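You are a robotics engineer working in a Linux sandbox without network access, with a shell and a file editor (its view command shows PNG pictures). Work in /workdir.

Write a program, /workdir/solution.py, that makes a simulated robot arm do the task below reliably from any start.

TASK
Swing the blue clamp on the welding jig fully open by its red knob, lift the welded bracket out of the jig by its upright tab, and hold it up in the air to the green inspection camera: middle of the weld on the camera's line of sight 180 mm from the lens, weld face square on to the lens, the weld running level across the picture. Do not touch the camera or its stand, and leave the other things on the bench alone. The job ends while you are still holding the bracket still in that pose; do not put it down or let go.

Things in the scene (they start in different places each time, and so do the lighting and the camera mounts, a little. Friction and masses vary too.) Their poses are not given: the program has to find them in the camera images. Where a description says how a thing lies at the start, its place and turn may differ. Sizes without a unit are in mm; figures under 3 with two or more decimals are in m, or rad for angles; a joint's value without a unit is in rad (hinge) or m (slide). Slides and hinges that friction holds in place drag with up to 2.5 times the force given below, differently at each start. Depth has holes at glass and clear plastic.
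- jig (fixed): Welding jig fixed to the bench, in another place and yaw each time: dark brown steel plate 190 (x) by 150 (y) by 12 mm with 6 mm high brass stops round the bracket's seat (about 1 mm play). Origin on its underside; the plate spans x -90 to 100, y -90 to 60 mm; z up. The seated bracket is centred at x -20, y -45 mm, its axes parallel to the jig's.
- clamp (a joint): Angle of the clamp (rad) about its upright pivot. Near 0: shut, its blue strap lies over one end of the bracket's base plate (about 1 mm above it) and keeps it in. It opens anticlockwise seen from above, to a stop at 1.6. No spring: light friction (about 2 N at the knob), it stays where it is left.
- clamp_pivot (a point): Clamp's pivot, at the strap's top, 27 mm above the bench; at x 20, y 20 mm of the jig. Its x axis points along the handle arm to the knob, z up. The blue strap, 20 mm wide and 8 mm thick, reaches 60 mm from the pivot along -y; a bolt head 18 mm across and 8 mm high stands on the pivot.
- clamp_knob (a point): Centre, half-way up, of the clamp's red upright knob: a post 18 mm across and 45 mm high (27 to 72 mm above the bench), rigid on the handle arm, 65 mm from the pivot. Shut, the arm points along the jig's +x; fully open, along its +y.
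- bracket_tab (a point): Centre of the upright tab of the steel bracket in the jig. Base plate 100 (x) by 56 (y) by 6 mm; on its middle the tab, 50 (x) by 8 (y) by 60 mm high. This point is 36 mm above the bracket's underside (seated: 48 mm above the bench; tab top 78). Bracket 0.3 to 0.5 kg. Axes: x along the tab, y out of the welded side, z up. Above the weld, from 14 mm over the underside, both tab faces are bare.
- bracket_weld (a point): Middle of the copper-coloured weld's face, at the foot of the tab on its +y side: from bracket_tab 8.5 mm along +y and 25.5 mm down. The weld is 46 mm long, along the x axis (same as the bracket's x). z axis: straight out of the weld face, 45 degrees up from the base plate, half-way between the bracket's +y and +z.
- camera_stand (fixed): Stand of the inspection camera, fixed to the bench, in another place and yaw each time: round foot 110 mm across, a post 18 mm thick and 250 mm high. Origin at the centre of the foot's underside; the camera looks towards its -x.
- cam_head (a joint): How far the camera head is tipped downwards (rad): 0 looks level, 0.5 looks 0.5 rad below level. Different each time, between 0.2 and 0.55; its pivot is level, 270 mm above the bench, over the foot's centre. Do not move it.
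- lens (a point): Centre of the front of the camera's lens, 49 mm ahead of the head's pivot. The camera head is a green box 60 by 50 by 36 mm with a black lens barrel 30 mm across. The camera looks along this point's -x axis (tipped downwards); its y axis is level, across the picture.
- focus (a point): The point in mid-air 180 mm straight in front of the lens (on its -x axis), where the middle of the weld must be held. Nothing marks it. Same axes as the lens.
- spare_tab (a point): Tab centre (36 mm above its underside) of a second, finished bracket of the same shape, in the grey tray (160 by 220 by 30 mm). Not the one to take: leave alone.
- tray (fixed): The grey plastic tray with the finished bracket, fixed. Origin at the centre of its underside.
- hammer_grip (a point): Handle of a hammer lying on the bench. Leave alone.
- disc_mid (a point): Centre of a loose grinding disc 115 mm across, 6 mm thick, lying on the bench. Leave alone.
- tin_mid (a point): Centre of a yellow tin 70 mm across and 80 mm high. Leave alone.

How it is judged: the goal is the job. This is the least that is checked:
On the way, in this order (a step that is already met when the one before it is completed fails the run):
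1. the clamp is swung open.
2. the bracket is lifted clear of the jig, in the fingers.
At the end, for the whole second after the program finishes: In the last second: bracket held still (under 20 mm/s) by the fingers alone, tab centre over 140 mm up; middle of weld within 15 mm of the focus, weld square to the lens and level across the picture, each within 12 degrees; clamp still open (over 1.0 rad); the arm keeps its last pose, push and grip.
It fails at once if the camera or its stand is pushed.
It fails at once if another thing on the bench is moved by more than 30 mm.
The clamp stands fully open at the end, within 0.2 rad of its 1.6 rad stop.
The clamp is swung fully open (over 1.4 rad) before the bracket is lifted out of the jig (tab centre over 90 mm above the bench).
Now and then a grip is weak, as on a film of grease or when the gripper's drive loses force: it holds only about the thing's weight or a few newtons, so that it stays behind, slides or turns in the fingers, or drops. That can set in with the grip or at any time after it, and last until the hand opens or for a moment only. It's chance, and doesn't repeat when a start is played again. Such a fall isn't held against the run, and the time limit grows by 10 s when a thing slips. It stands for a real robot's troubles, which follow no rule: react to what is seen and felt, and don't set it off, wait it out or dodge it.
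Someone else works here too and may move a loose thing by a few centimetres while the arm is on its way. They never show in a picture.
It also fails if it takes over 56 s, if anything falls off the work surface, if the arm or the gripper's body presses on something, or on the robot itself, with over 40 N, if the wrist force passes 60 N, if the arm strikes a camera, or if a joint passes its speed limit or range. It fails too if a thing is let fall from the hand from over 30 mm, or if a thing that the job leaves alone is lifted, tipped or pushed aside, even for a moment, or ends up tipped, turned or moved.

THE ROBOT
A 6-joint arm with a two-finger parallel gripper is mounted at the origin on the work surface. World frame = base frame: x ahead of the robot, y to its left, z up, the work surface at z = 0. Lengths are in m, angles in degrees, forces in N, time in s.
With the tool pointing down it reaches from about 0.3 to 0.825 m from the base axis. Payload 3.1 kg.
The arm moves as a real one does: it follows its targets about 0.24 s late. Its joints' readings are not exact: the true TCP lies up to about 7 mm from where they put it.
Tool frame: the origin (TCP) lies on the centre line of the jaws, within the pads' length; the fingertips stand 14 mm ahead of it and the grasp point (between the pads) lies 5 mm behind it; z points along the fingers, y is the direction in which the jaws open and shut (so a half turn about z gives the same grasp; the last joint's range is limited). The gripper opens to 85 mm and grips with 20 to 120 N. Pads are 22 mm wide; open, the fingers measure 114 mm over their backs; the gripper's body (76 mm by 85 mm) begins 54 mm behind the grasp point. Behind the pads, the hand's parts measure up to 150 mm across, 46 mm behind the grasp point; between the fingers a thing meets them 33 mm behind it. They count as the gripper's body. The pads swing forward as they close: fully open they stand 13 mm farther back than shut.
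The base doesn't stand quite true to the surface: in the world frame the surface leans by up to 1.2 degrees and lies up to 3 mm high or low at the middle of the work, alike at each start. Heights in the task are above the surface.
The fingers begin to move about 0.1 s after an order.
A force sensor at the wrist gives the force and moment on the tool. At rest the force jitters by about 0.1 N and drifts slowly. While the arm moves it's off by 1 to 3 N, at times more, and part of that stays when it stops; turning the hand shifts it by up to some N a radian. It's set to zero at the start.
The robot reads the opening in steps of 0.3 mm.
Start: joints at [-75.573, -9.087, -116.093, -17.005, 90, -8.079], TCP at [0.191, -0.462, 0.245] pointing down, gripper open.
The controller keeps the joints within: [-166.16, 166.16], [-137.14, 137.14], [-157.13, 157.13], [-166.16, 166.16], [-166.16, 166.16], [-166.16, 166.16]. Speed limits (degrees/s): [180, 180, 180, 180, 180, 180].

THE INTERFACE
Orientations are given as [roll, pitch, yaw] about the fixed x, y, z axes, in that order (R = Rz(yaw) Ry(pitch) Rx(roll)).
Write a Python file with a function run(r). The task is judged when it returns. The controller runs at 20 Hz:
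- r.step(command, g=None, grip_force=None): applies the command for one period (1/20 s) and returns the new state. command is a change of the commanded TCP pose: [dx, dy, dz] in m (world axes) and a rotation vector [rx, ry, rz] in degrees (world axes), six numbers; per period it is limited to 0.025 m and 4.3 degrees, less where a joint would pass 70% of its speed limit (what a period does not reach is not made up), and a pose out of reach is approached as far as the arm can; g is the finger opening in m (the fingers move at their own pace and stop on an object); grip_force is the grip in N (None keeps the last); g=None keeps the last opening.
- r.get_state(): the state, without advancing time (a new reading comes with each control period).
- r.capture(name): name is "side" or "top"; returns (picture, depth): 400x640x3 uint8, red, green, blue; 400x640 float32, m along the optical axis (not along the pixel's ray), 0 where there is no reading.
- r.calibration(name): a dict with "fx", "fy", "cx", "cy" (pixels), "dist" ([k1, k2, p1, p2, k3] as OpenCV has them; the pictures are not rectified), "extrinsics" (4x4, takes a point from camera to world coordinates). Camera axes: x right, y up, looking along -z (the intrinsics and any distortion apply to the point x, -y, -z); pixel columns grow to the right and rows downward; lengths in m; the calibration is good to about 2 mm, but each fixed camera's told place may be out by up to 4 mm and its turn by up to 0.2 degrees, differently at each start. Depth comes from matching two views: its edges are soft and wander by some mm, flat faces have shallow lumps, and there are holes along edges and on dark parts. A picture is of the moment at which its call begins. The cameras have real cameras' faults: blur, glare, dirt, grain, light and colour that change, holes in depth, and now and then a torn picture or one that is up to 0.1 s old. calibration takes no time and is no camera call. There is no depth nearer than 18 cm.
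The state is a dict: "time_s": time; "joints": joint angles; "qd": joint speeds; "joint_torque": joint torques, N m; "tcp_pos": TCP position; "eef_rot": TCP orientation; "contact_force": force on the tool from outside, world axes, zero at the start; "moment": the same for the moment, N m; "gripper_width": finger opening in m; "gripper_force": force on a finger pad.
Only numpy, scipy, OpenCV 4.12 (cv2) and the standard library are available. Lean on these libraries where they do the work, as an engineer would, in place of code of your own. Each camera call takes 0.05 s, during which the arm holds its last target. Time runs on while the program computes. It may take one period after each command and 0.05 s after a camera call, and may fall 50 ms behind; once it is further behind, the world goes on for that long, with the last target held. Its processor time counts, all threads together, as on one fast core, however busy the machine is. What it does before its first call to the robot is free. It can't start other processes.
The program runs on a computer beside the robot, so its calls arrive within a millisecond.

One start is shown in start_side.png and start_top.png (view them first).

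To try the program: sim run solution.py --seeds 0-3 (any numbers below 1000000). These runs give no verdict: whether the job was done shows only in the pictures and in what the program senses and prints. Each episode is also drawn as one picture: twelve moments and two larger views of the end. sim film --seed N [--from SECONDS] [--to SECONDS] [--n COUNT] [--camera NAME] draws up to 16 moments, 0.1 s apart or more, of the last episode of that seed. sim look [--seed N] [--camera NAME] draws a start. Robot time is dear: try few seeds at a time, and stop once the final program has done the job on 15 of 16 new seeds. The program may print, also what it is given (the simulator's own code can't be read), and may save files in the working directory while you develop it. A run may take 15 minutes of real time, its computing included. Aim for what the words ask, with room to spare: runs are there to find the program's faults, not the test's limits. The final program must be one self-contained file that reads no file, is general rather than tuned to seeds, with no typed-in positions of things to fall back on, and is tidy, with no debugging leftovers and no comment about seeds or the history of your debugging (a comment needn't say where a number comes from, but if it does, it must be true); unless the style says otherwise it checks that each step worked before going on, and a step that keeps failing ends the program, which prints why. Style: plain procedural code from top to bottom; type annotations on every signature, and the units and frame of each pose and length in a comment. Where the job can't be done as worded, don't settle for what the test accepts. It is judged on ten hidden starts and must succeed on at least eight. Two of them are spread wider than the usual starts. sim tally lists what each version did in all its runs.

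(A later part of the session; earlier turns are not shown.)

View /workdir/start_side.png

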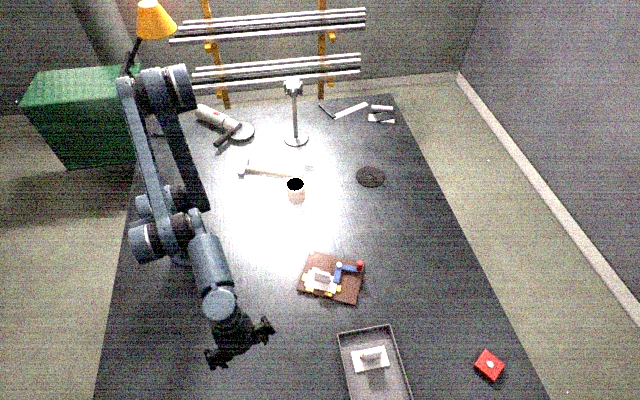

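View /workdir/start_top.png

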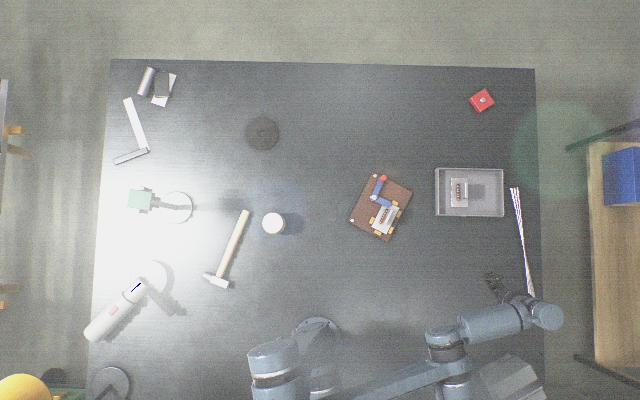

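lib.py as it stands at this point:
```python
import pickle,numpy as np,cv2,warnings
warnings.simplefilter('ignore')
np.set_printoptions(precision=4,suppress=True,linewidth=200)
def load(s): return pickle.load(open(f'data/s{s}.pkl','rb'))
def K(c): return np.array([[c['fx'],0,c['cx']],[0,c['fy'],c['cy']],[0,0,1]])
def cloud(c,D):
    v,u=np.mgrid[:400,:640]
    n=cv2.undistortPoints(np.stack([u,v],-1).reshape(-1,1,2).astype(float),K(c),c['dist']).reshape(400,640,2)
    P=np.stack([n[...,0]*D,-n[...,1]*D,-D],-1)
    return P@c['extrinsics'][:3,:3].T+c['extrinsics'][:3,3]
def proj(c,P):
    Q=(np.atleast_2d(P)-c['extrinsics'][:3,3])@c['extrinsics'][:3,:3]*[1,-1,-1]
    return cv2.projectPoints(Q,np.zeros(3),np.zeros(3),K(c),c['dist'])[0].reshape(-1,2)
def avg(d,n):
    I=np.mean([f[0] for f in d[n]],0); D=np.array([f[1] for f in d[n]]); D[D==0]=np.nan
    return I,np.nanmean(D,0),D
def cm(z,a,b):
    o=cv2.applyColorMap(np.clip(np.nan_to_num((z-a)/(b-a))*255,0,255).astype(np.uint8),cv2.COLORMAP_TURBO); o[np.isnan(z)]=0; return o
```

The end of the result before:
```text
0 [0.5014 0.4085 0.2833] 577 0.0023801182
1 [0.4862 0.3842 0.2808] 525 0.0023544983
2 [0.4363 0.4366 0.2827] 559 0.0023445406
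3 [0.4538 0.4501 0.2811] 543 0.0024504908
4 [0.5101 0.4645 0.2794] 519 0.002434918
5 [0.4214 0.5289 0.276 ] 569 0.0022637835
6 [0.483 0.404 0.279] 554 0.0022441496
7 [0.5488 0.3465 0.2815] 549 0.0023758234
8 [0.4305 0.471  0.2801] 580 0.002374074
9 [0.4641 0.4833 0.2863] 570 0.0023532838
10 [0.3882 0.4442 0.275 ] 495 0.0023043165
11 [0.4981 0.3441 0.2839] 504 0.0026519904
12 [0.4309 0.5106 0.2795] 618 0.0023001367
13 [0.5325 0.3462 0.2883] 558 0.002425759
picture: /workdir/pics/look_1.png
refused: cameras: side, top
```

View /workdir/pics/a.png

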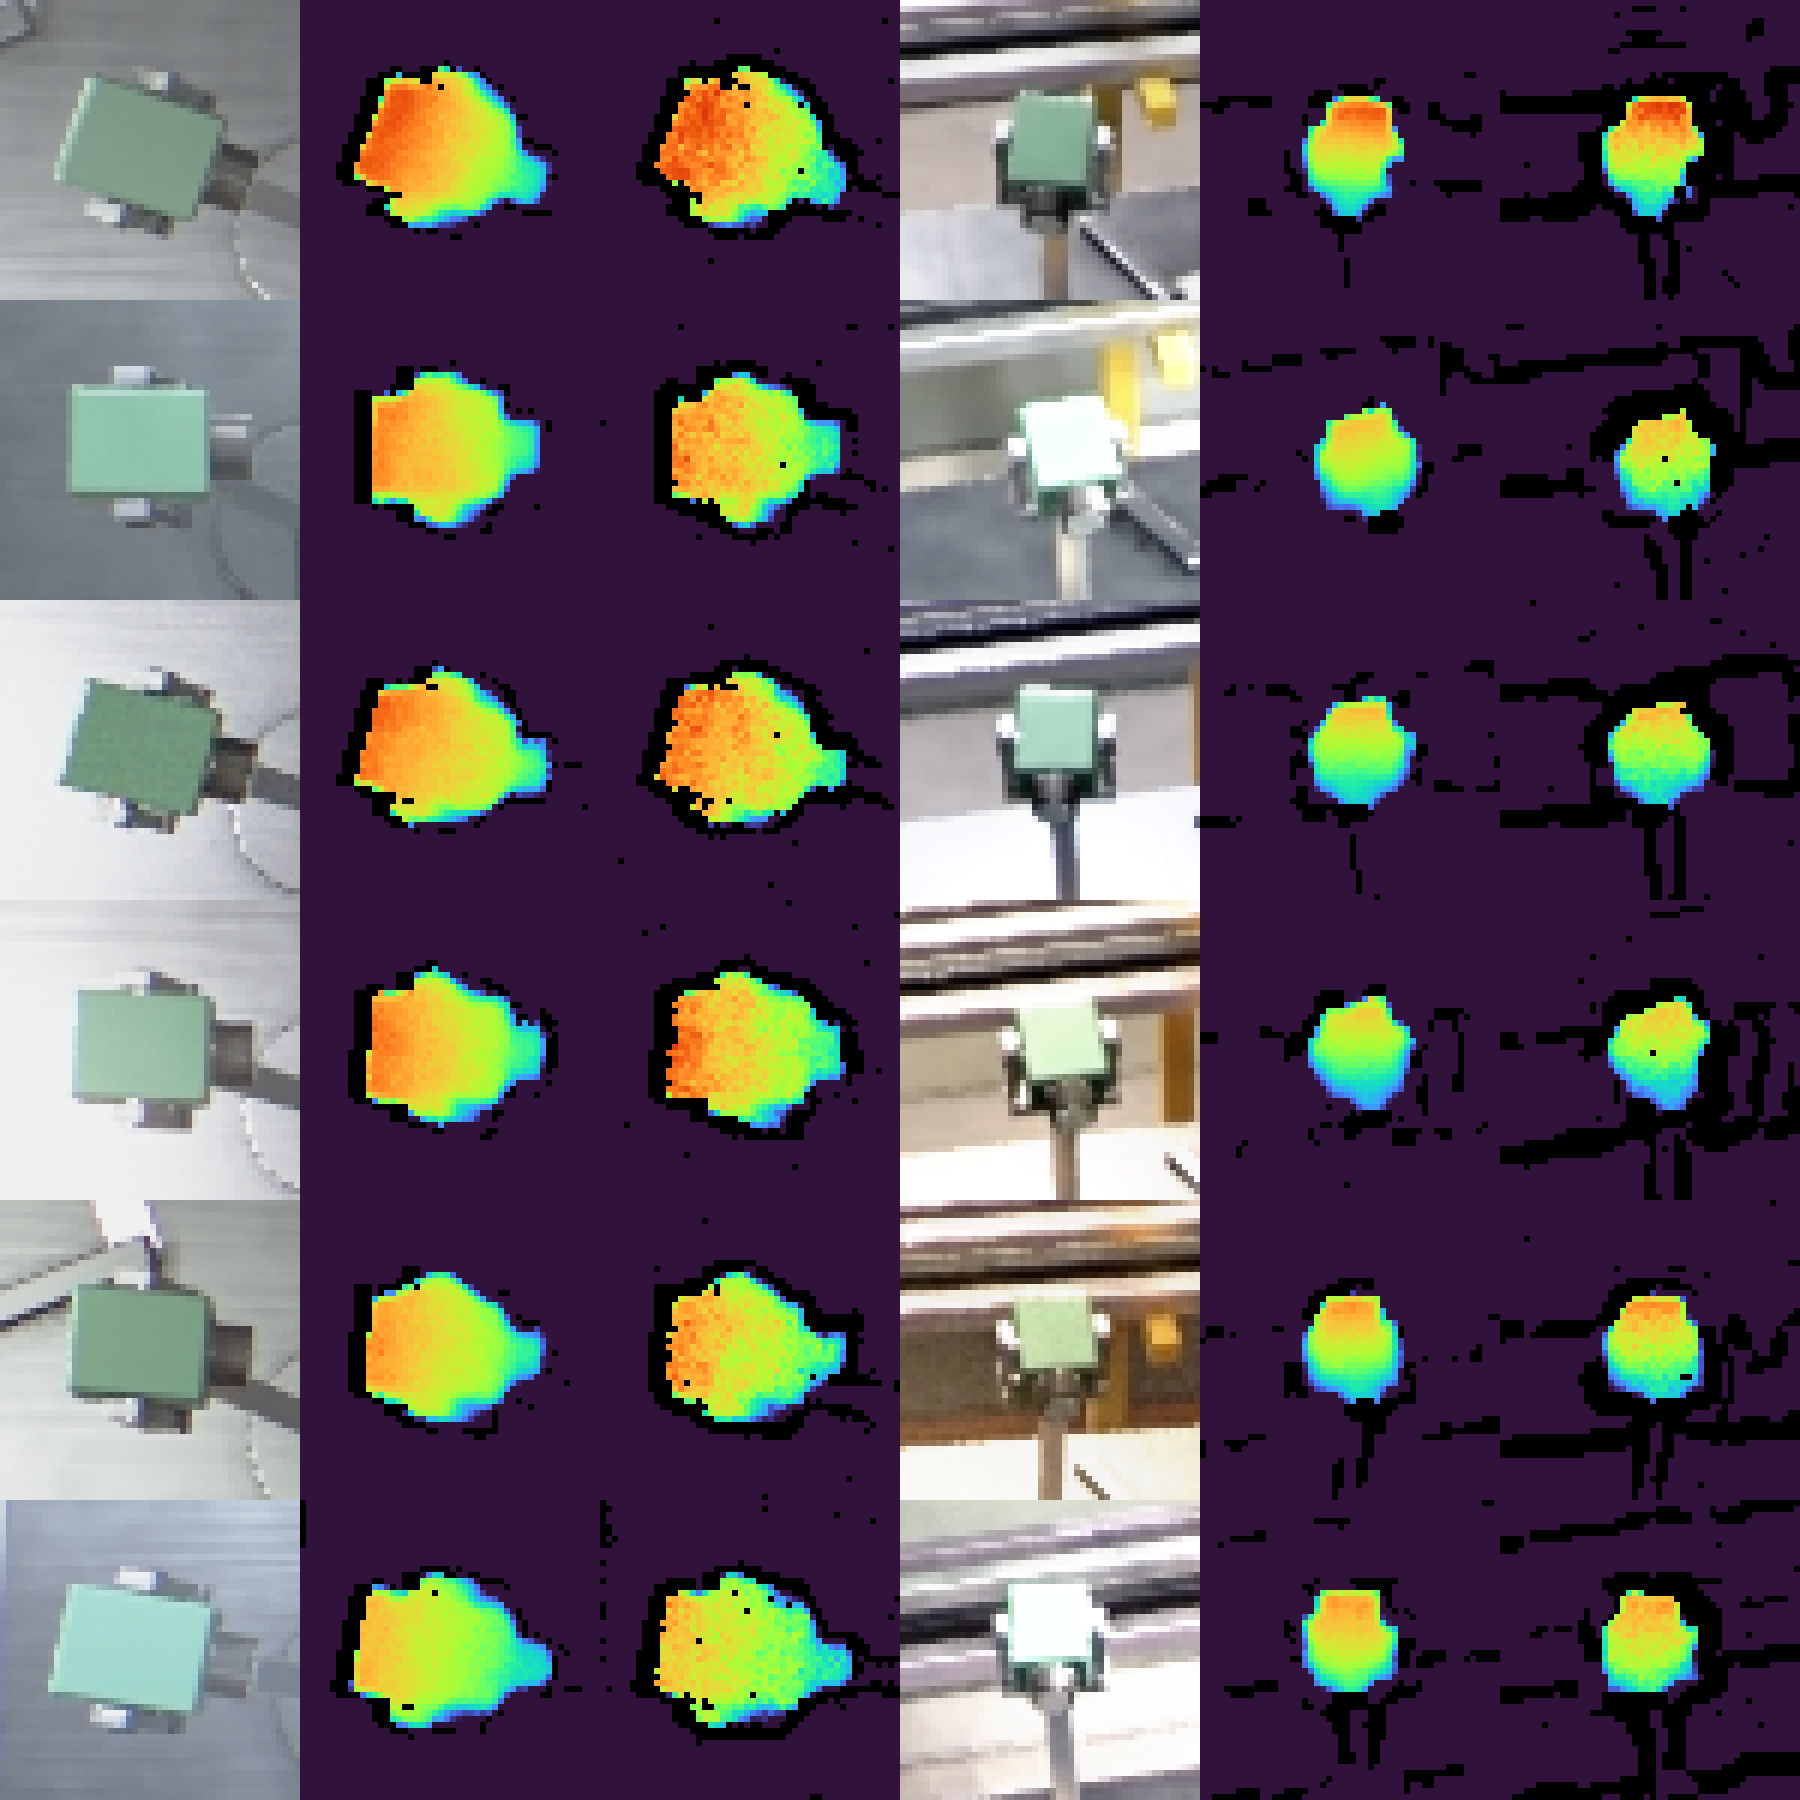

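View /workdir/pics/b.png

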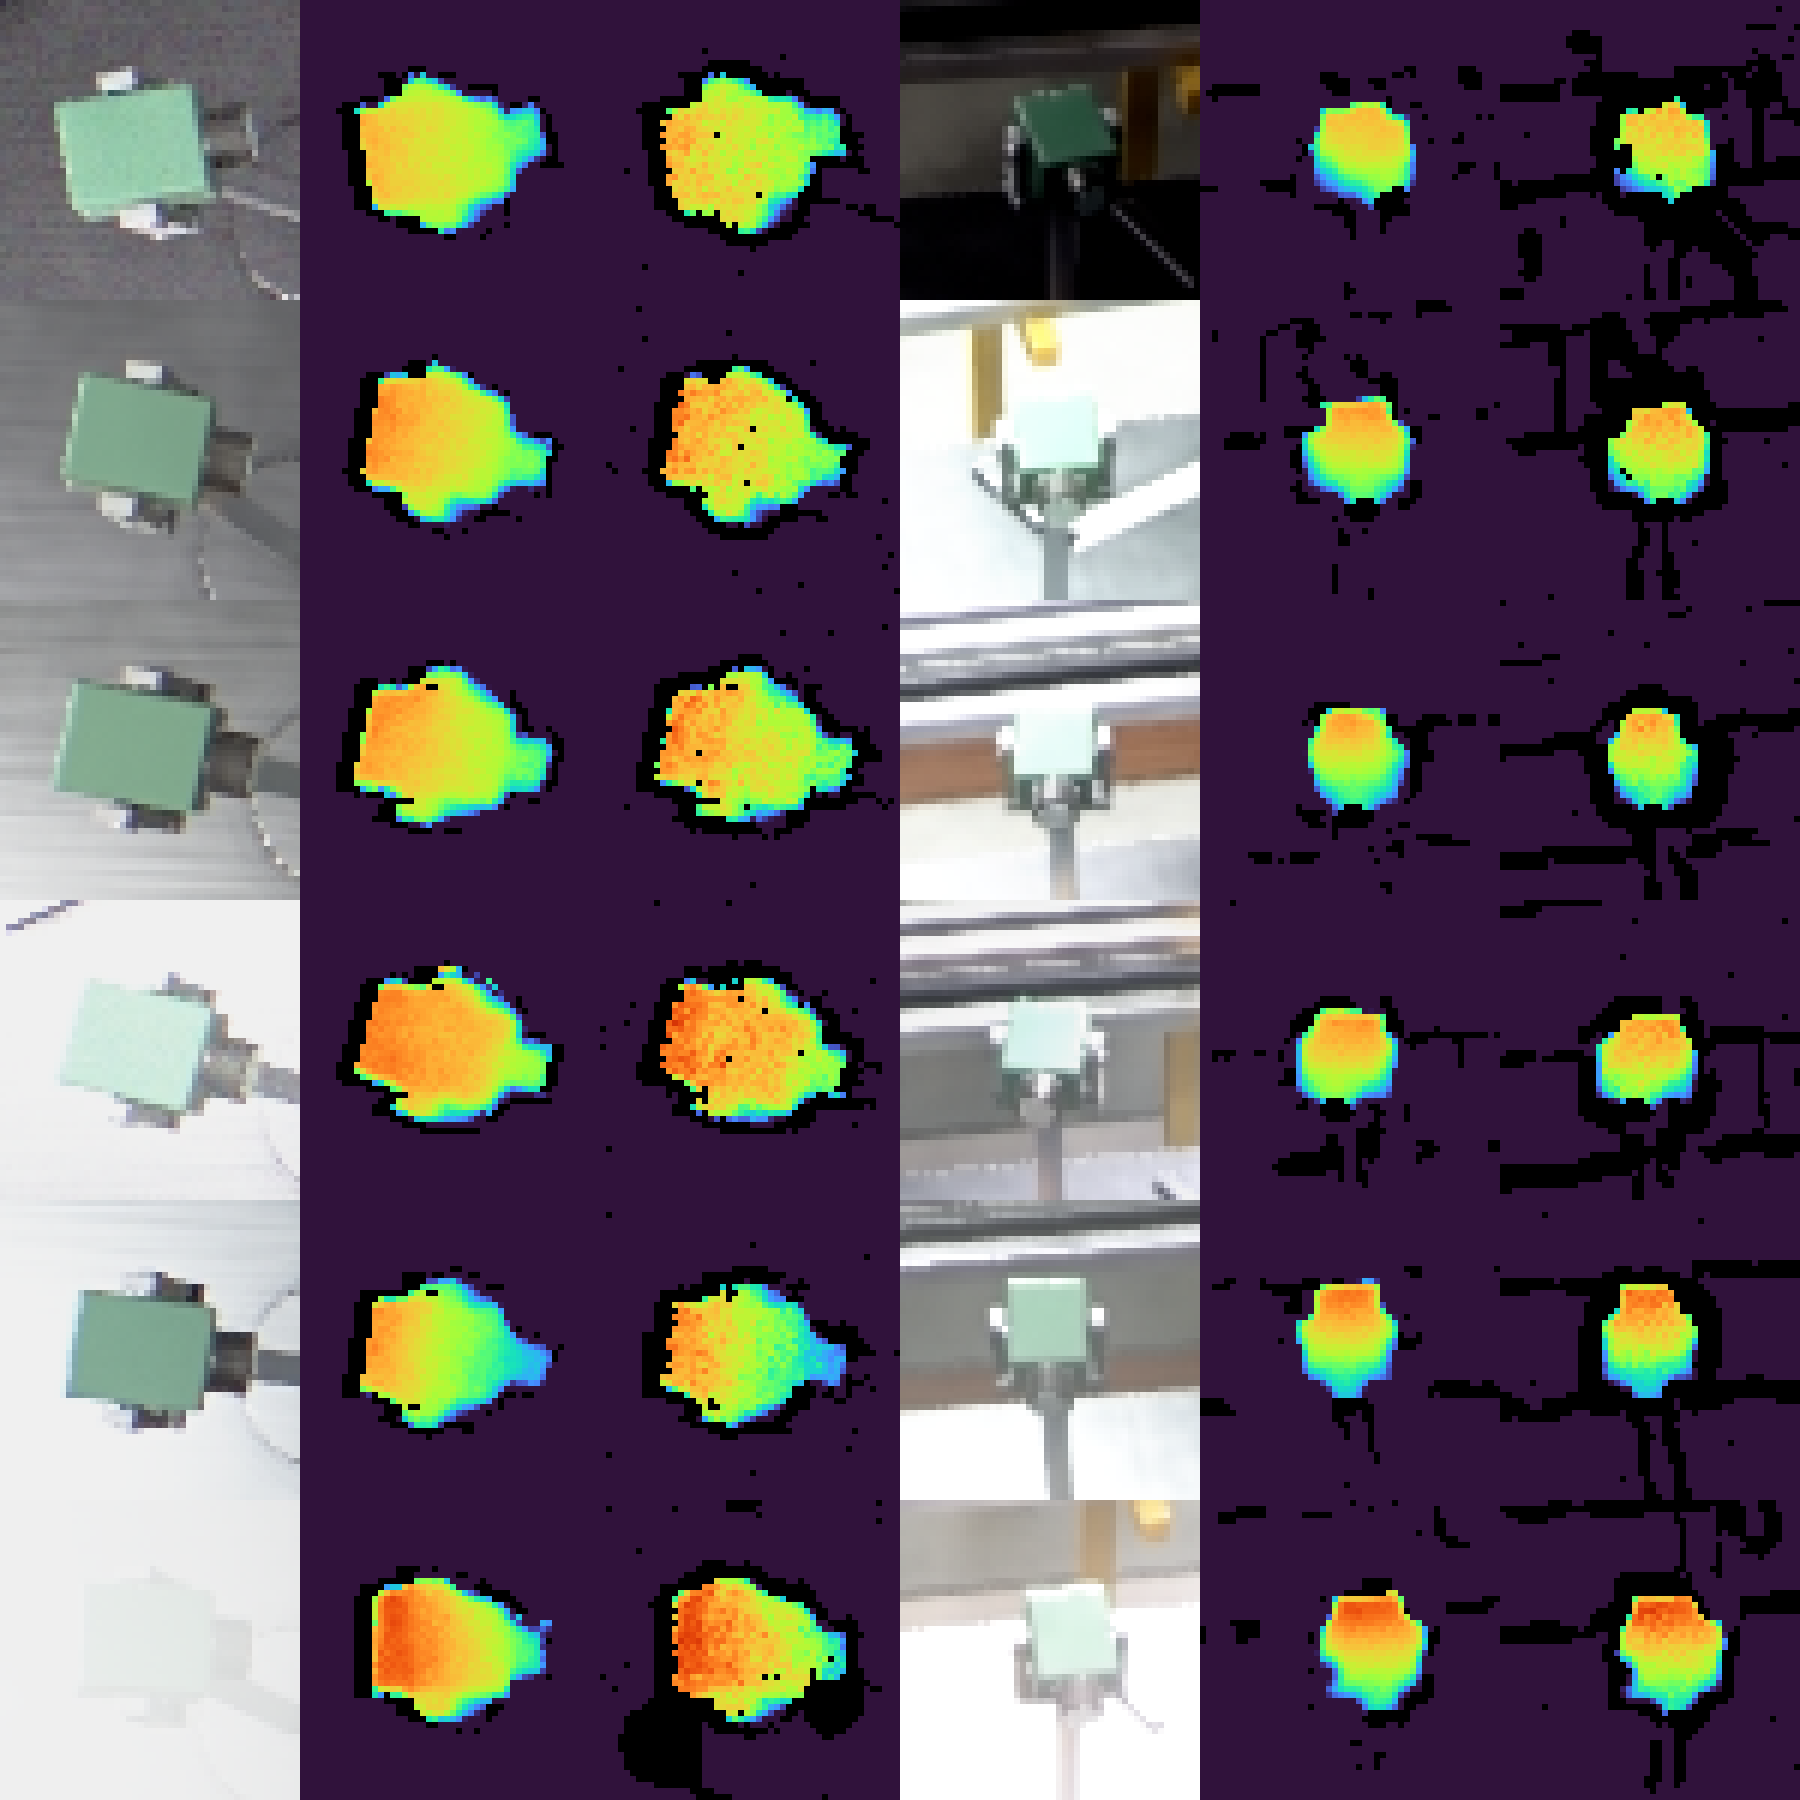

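```bash
cd /workdir; cat > v2.py <<'E'
from lib import *
rows=[];R2=[]
for s in range(14):
    d=load(s); row=[];r2=[]
    for n in('top','side'):
        I,D,Ds=avg(d,n); c=d['cal'][n]; P=cloud(c,D)
        m=(abs(P[...,2])<.03)&(P[...,0]>.15)&(P[...,0]<.85)&(abs(P[...,1])<.6)
        Q=P[m];k=np.ones(len(Q),bool);A=np.c_[Q[:,0]-.5,Q[:,1],np.ones(len(Q))]
        for t in(.01,.006,.004,.004):
            p=np.linalg.lstsq(A[k],Q[k,2],rcond=None)[0];e=Q[:,2]-A@p;k=abs(e)<t
        print(s,n,np.degrees(p[:2]),p[2]*1e3,e[k].std()*1e3)
        H=P[...,2]-(P[...,0]-.5)*p[0]-P[...,1]*p[1]-p[2]
        row.append(cm(H,-.005,.005))
        if n=='top':
            b=(I[...,2]-I[...,0]>45)&(H>.015)&(H<.04)&(P[...,0]>.3)&(abs(P[...,1])<.4); h=np.median(P[b],0)
        if np.isnan(h).any(): h=np.array([.45,-.2,0])
        u,v=proj(c,h)[0].astype(int); sl=np.s_[v-45:v+45,u-45:u+45]
        for im in (I[sl][...,::-1].astype(np.uint8),cm(H[sl],-.005,.08)):
            r2.append(cv2.resize(im,None,fx=5,fy=5,interpolation=cv2.INTER_NEAREST))
    rows.append(np.hstack(row));R2.append(np.hstack(r2))
cv2.imwrite('pics/a.png',np.vstack(rows[:3]));cv2.imwrite('pics/b.png',np.vstack([R2[i] for i in(0,1,6,9)]))
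E
python3 v2.py
```

View /workdir/pics/a.png

View /workdir/pics/b.png

View /workdir/pics/look_1.png

```text
0 top [ 0.1195 -0.4338] 2.8863870953290687 1.6324622600809093
0 side [-0.1113 -0.4149] 5.909005756422327 1.5423469877754976
1 top [ 0.0511 -0.3   ] -1.2913172025355908 1.6521174189367265
1 side [-0.035 -0.531] -1.336461866126673 1.5535157166415547
2 top [ 0.2385 -0.5059] 2.2992885717607248 1.6816958780470237
2 side [ 0.2848 -0.4713] -2.1900469326249374 1.5911558128375662
3 top [ 0.0614 -0.6398] 0.8763284937190369 1.7041032431014729
3 side [ 0.1141 -0.7404] -5.498931541233933 1.588213816076161
4 top [ 0.0264 -0.5335] -0.06872285621768015 1.732682053197725
4 side [-0.0087 -0.3887] -1.2781622514368522 1.610487222162845
5 top [ 0.0714 -0.4829] -5.38536372910341 1.7122548082729463
5 side [ 0.1274 -0.4165] 4.008836524155019 1.5708361515621552
6 top [ 0.0966 -0.6801] -2.3821622550598365 1.705269518003753
6 side [ 0.2042 -0.5556] 2.498154171918325 1.609057312936043
7 top [ 0.2343 -0.5564] -0.8431625302073972 1.6966938391466453
7 side [ 0.0832 -0.5075] 4.088957660584254 1.5898652447736634
8 top [ 0.0754 -0.4708] 0.0769240480817716 1.6792637068066907
8 side [-0.0018 -0.6264] 2.0341244065096276 1.579591829214582
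9 top [ 0.0881 -0.5161] 6.288299329277259 1.7239909309843289
9 side [-0.0511 -0.3159] 1.9622790130310093 1.6220940123861047
10 top [ 0.0514 -0.3792] -6.489328192860892 1.6961335769150738
10 side [-0.0483 -0.3528] 0.3255886731122056 1.604006157993567
11 top [-0.0662 -0.556 ] 5.629637173636291 1.7215583396220142
11 side [ 0.0369 -0.4423] 5.907902299907989 1.5928364617055568
12 top [ 0.1837 -0.375 ] -1.2624634558667645 1.7004138523471988
12 side [ 0.041  -0.5407] 2.7822023257213964 1.5932966255489835
13 top [ 0.2135 -0.534 ] 7.06242360832921 1.6968065173027138
13 side [-0.0935 -0.4903] 1.3772118017022577 1.6143281522474069
```

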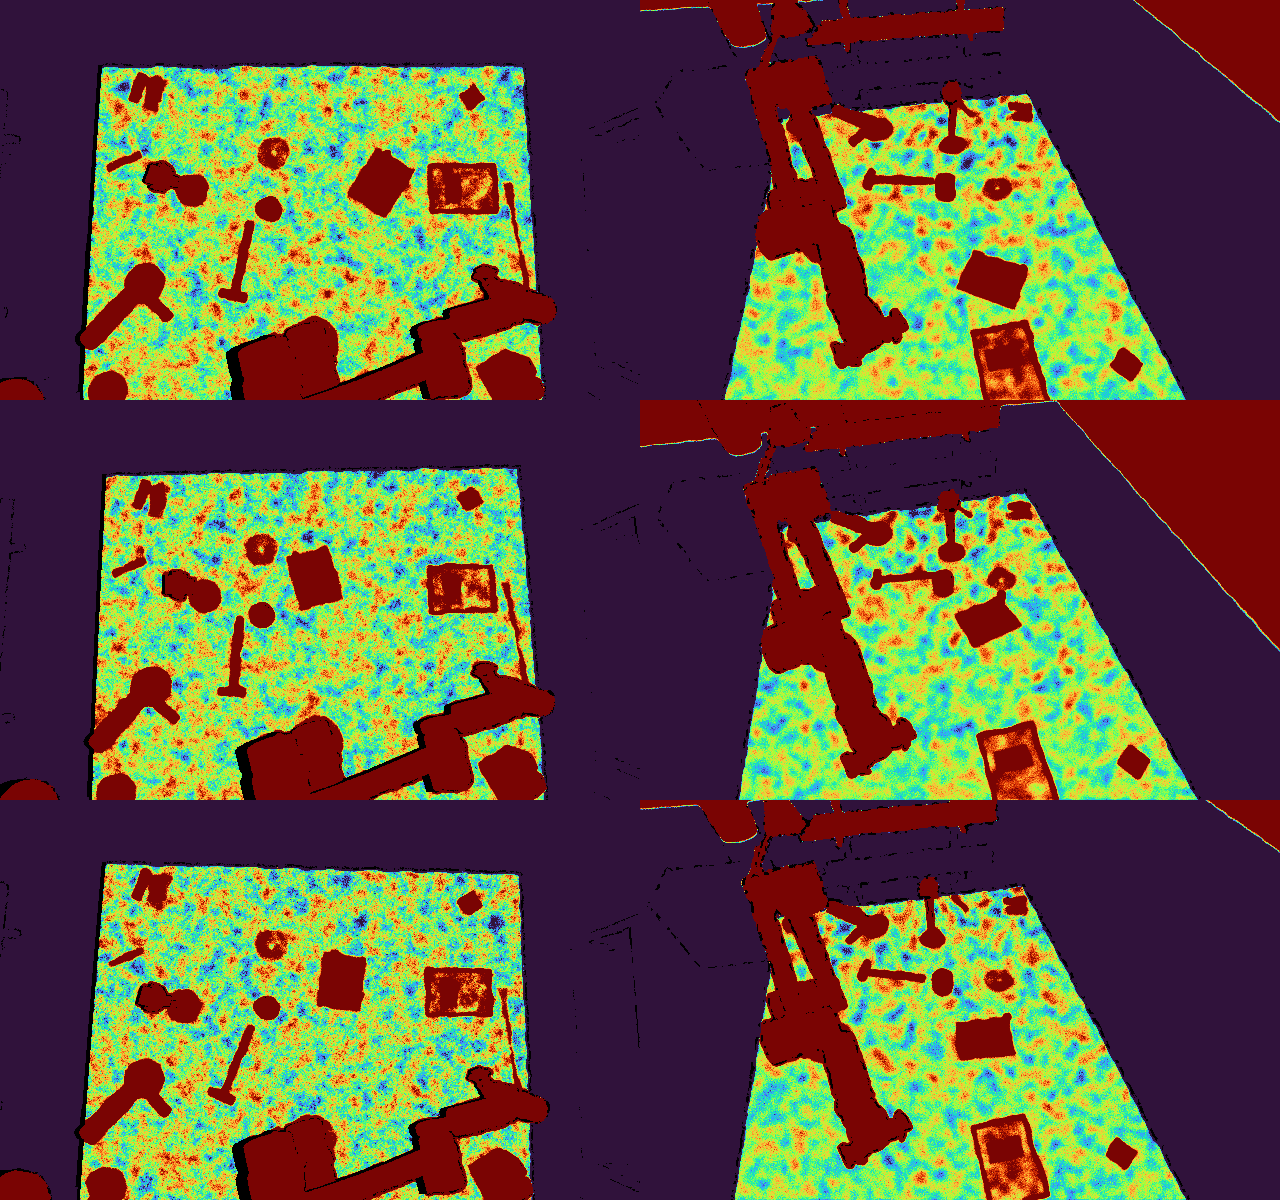

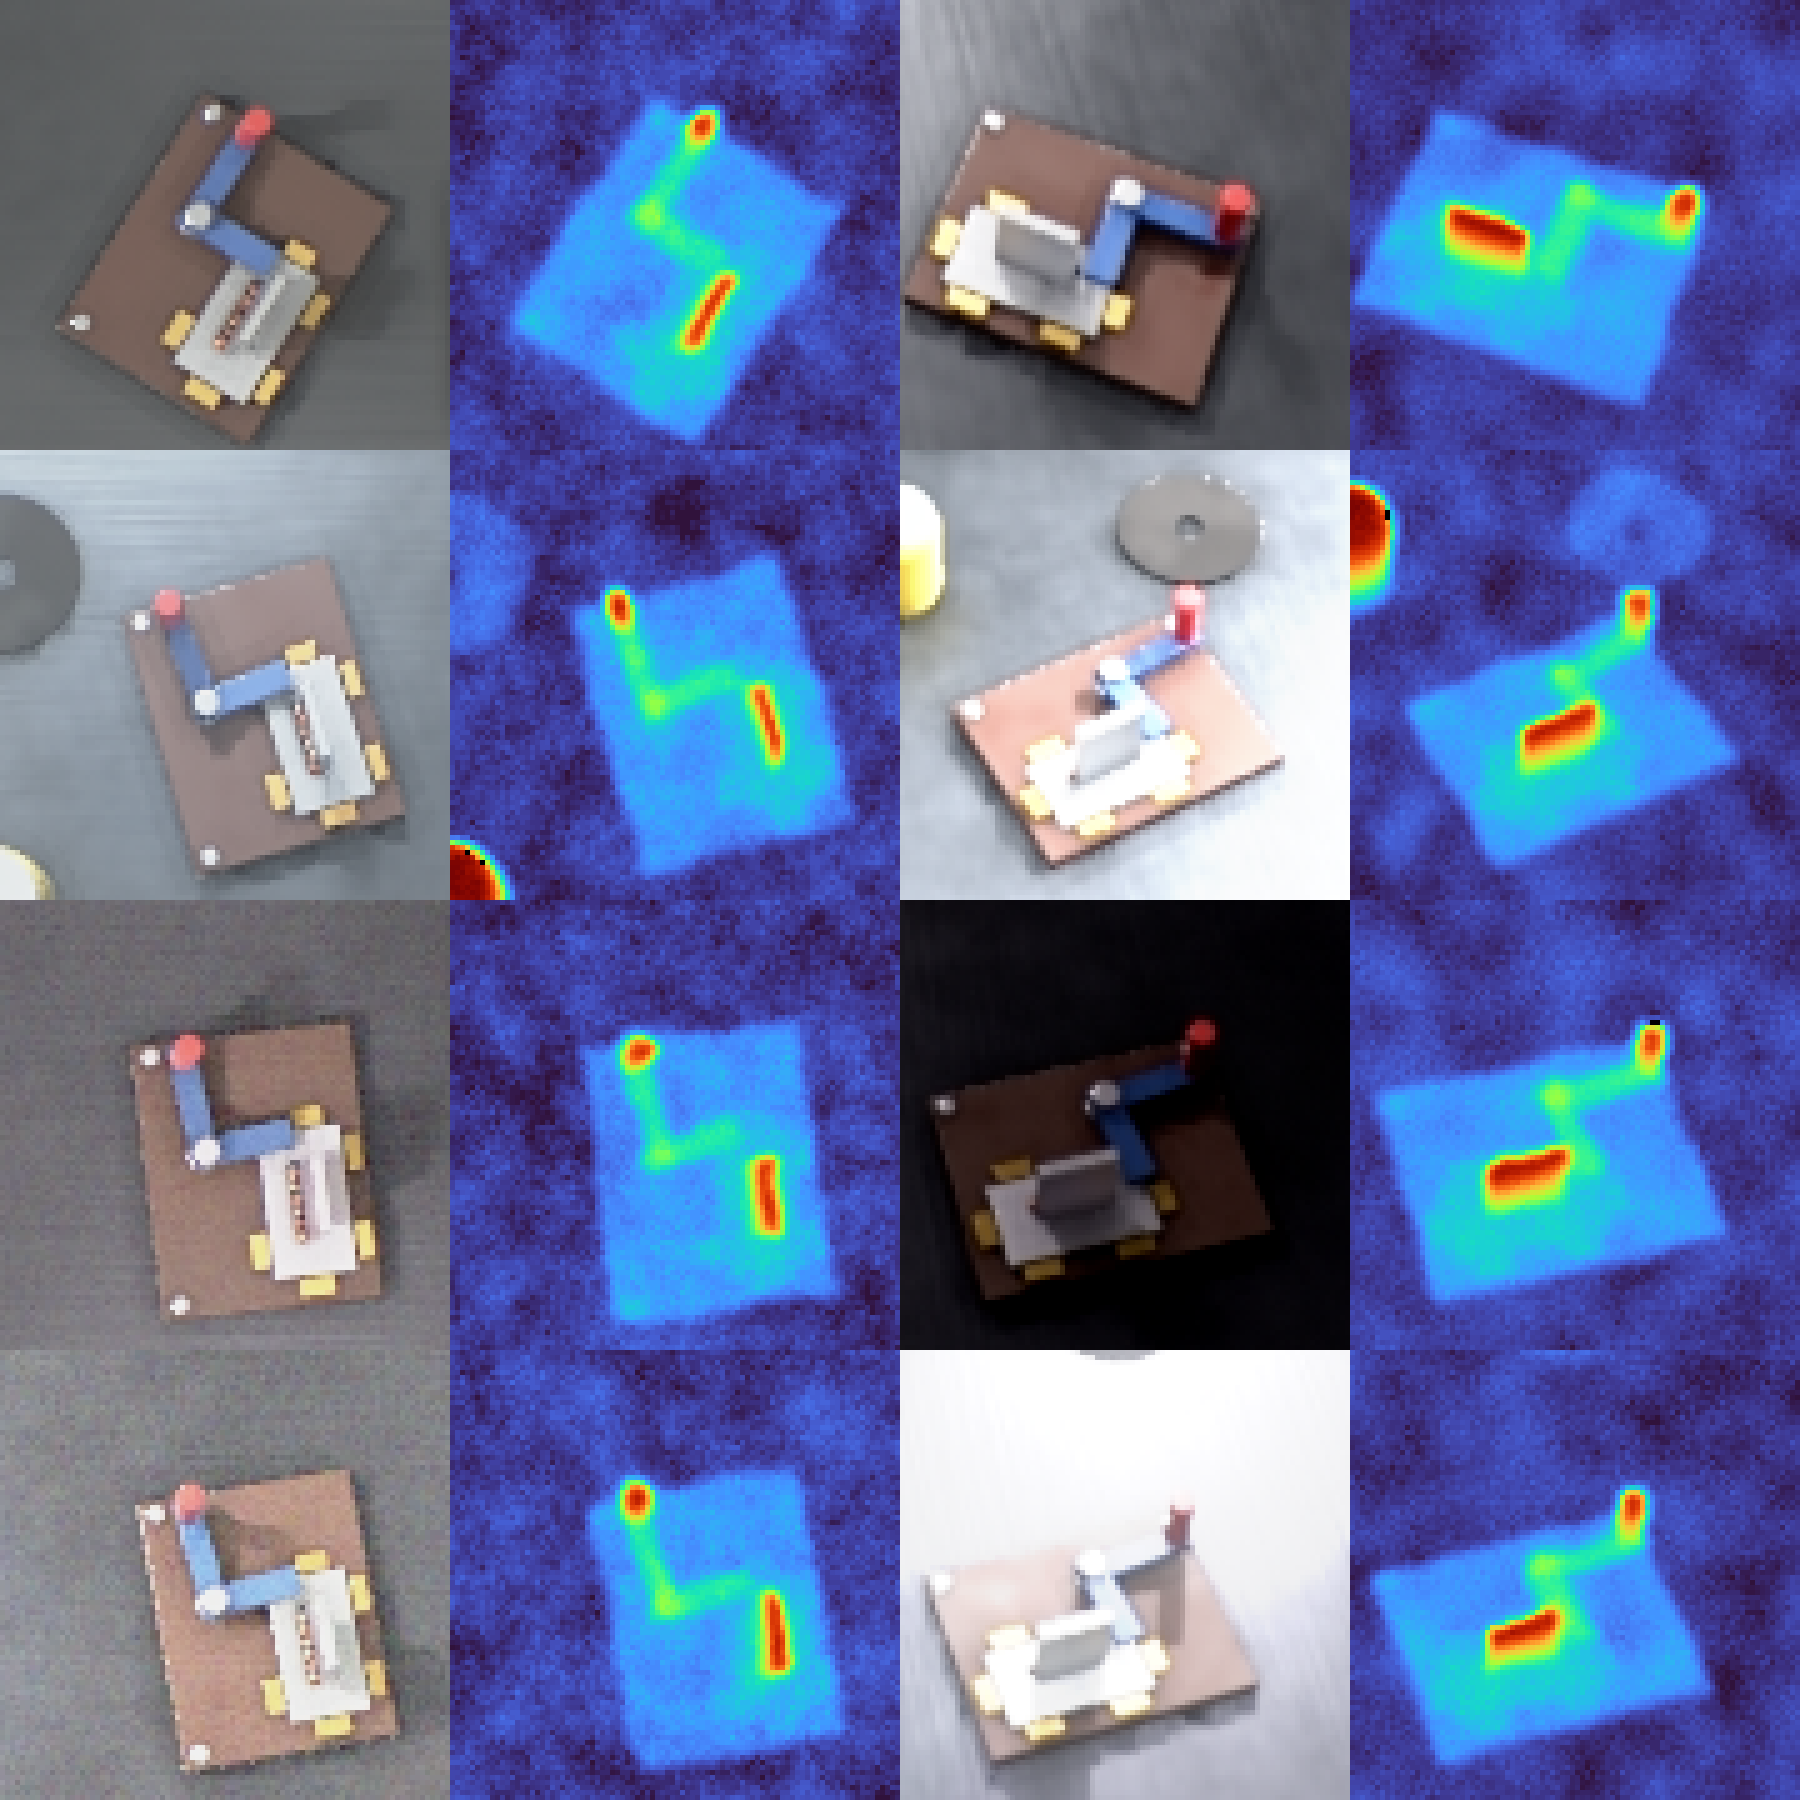

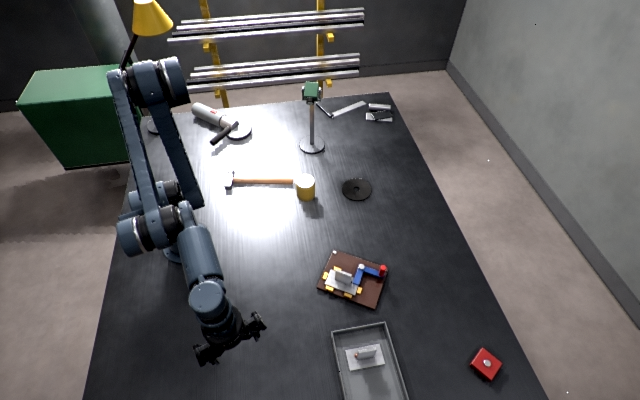

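```bash
cd /workdir; cat > v3.py <<'E'
from lib import *
from scipy.ndimage import gaussian_filter as gf
for s in (0,1):
  d=load(s)
  for n,sl in(('top',np.s_[235:300,280:420]),('side',np.s_[310:390,270:330])):
    I,D,Ds=avg(d,n); c=d['cal'][n]
    Z=[]
    for x in Ds:
        P=cloud(c,x)[sl]; ok=~np.isnan(P[...,2]);A=np.c_[P[ok][:,:2],np.ones(ok.sum())];p=np.linalg.lstsq(A,P[ok][:,2],rcond=None)[0]
        Z.append(np.nan_to_num(P[...,2]-P[...,:2]@p[:2]-p[2])*1e3)
    Z=np.array(Z);print(n,'cov t',np.cov(Z.reshape(len(Z),-1))[0])
    print(' static acf',np.array([np.mean(Z[0,:,k:]*Z[-1,:,:Z.shape[2]-k]) for k in range(14)]))
    E=Z-Z.mean(0);print(' dyn acf',np.array([np.mean(E[:,:,k:]*E[:,:,:Z.shape[2]-k]) for k in range(14)]))
    G=[cv2.cvtColor(f[0],cv2.COLOR_RGB2GRAY).astype(np.float32) for f in d[n]]
    print(np.array([cv2.phaseCorrelate(G[0],g)[0] for g in G]).T,np.array([g.mean() for g in G]), np.std(G,0).mean())
ims=[]
for n,ss in(('top',(0,4,7,8,12,13)),('side',(0,2,3,10,12,13))):
  for s in ss:
    d=load(s); I,D,Ds=avg(d,'top'); P=cloud(d['cal']['top'],D)
    m=(P[...,2]>.25)&(P[...,2]<.32)&(P[...,0]>.3)&(P[...,1]>.2)&(P[...,1]<.7)
    h=np.median(P[m],0);I,D,Ds=avg(d,n)
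    u,v=proj(d['cal'][n],h-[0,0,.02])[0].astype(int)
    ims.append(cv2.resize(I[v-20:v+20,u-20:u+20,::-1].astype(np.uint8),None,fx=12,fy=12,interpolation=cv2.INTER_NEAREST))
cv2.imwrite('pics/a.png',np.vstack([np.hstack(ims[i:i+4]) for i in(0,4,8)]))
E
python3 v3.py
```

View /workdir/pics/a.png

```text
top cov t [12.581   1.7085  1.7777  1.6221  1.6814  1.373   1.7427  1.6268  1.423   1.713 ]
 static acf [1.7128 1.926  1.7247 1.4516 1.0601 1.0969 0.7469 0.7014 0.5787 0.4053 0.3419 0.2146 0.192  0.3959]
 dyn acf [10.2766  3.4795  2.1728  1.1969  0.7241  0.5041  0.3614  0.2422  0.1671  0.1147  0.0047 -0.0291 -0.0354 -0.0591]
[[ 0.      0.0039 -0.0001 -0.0054  0.0011  0.0006 -0.0035 -0.0048  0.0033  0.0003]
 [ 0.      0.0033 -0.0004 -0.0015  0.0022  0.0021  0.0009 -0.0018 -0.0009 -0.002 ]] [115.1804 115.1805 115.1802 115.1795 115.107  115.1086 115.1795 115.1797 115.1808 115.0766] 0.8075083
side cov t [5.2659 1.1681 1.238  1.1675 1.19   1.2143 1.283  1.0952 1.2464 0.9362]
 static acf [ 0.936   0.8963  0.7636  0.7405  0.525   0.407   0.3225  0.2218  0.0108 -0.0176 -0.121  -0.0007  0.1075  0.203 ]
 dyn acf [ 3.6493  0.5141  0.4595  0.4227  0.3535  0.2618  0.2214  0.1586  0.0617  0.0818  0.0433 -0.0039 -0.0179 -0.0097]
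[[-0.      0.0198  0.0103  0.0047  0.0082  0.0018  0.0164 -0.0038  0.0142  0.0095]
 [-0.     -0.044  -0.0108 -0.0125 -0.0139 -0.005  -0.0101  0.0065 -0.0462 -0.0111]] [ 78.9223 147.5825 124.8171 124.82   124.818   80.9347 203.0514  90.6662 149.9118 124.8202] 35.872196
top cov t [13.4208  1.4827  1.0128  1.6105  1.6462  1.3779  1.2067  0.8964  1.6053  1.517 ]
 static acf [1.5168 1.5155 1.0426 1.0756 1.1445 1.0082 0.8252 0.7259 0.4445 0.2593 0.2249 0.1906 0.1203 0.0865]
 dyn acf [10.9381  3.7304  2.3486  1.3033  0.6678  0.461   0.2824  0.2199  0.1698  0.0804  0.0617  0.1097  0.0958  0.0935]
[[ 0.     -0.0022 -0.004  -0.0007  0.0009 -0.0002 -0.0018  0.0008  0.0052  0.0044]
 [ 0.     -0.0032  0.0005 -0.0035 -0.0014  0.0044 -0.0001  0.0023  0.0013  0.0023]] [128.7651 128.751  128.7846 128.7491 128.6163 128.6078 128.6449 128.3077 128.6395 128.6298] 0.8988035
side cov t [325.3189 338.2719 292.834  208.0956 300.3601 229.6767 347.0807 279.731  282.2495 283.5872]
 static acf [283.5281 198.0144  82.7366  16.5695  10.5387   6.8724   0.8881  -0.3557  -0.3679  -0.508   -1.9475  -1.5667  -0.9833  -1.4969]
 dyn acf [64.2507 21.0186  5.8271  5.4537  1.1874  0.4125  0.4018  0.2226  0.1272  0.0705 -0.1167 -0.1721 -0.0416 -0.0268]
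[[ 0.     -0.0068  0.002  -0.0043 -0.0057 -0.0116 -0.0163 -0.0142 -0.0133 -0.0772]
 [ 0.     -0.0066  0.01   -0.0032 -0.0014 -0.0092 -0.0137 -0.0108 -0.0038 -0.0581]] [173.8381 173.48   131.8172 173.0524 173.495  173.8433 183.0435 179.2516 173.0307 246.8821] 27.874094
```

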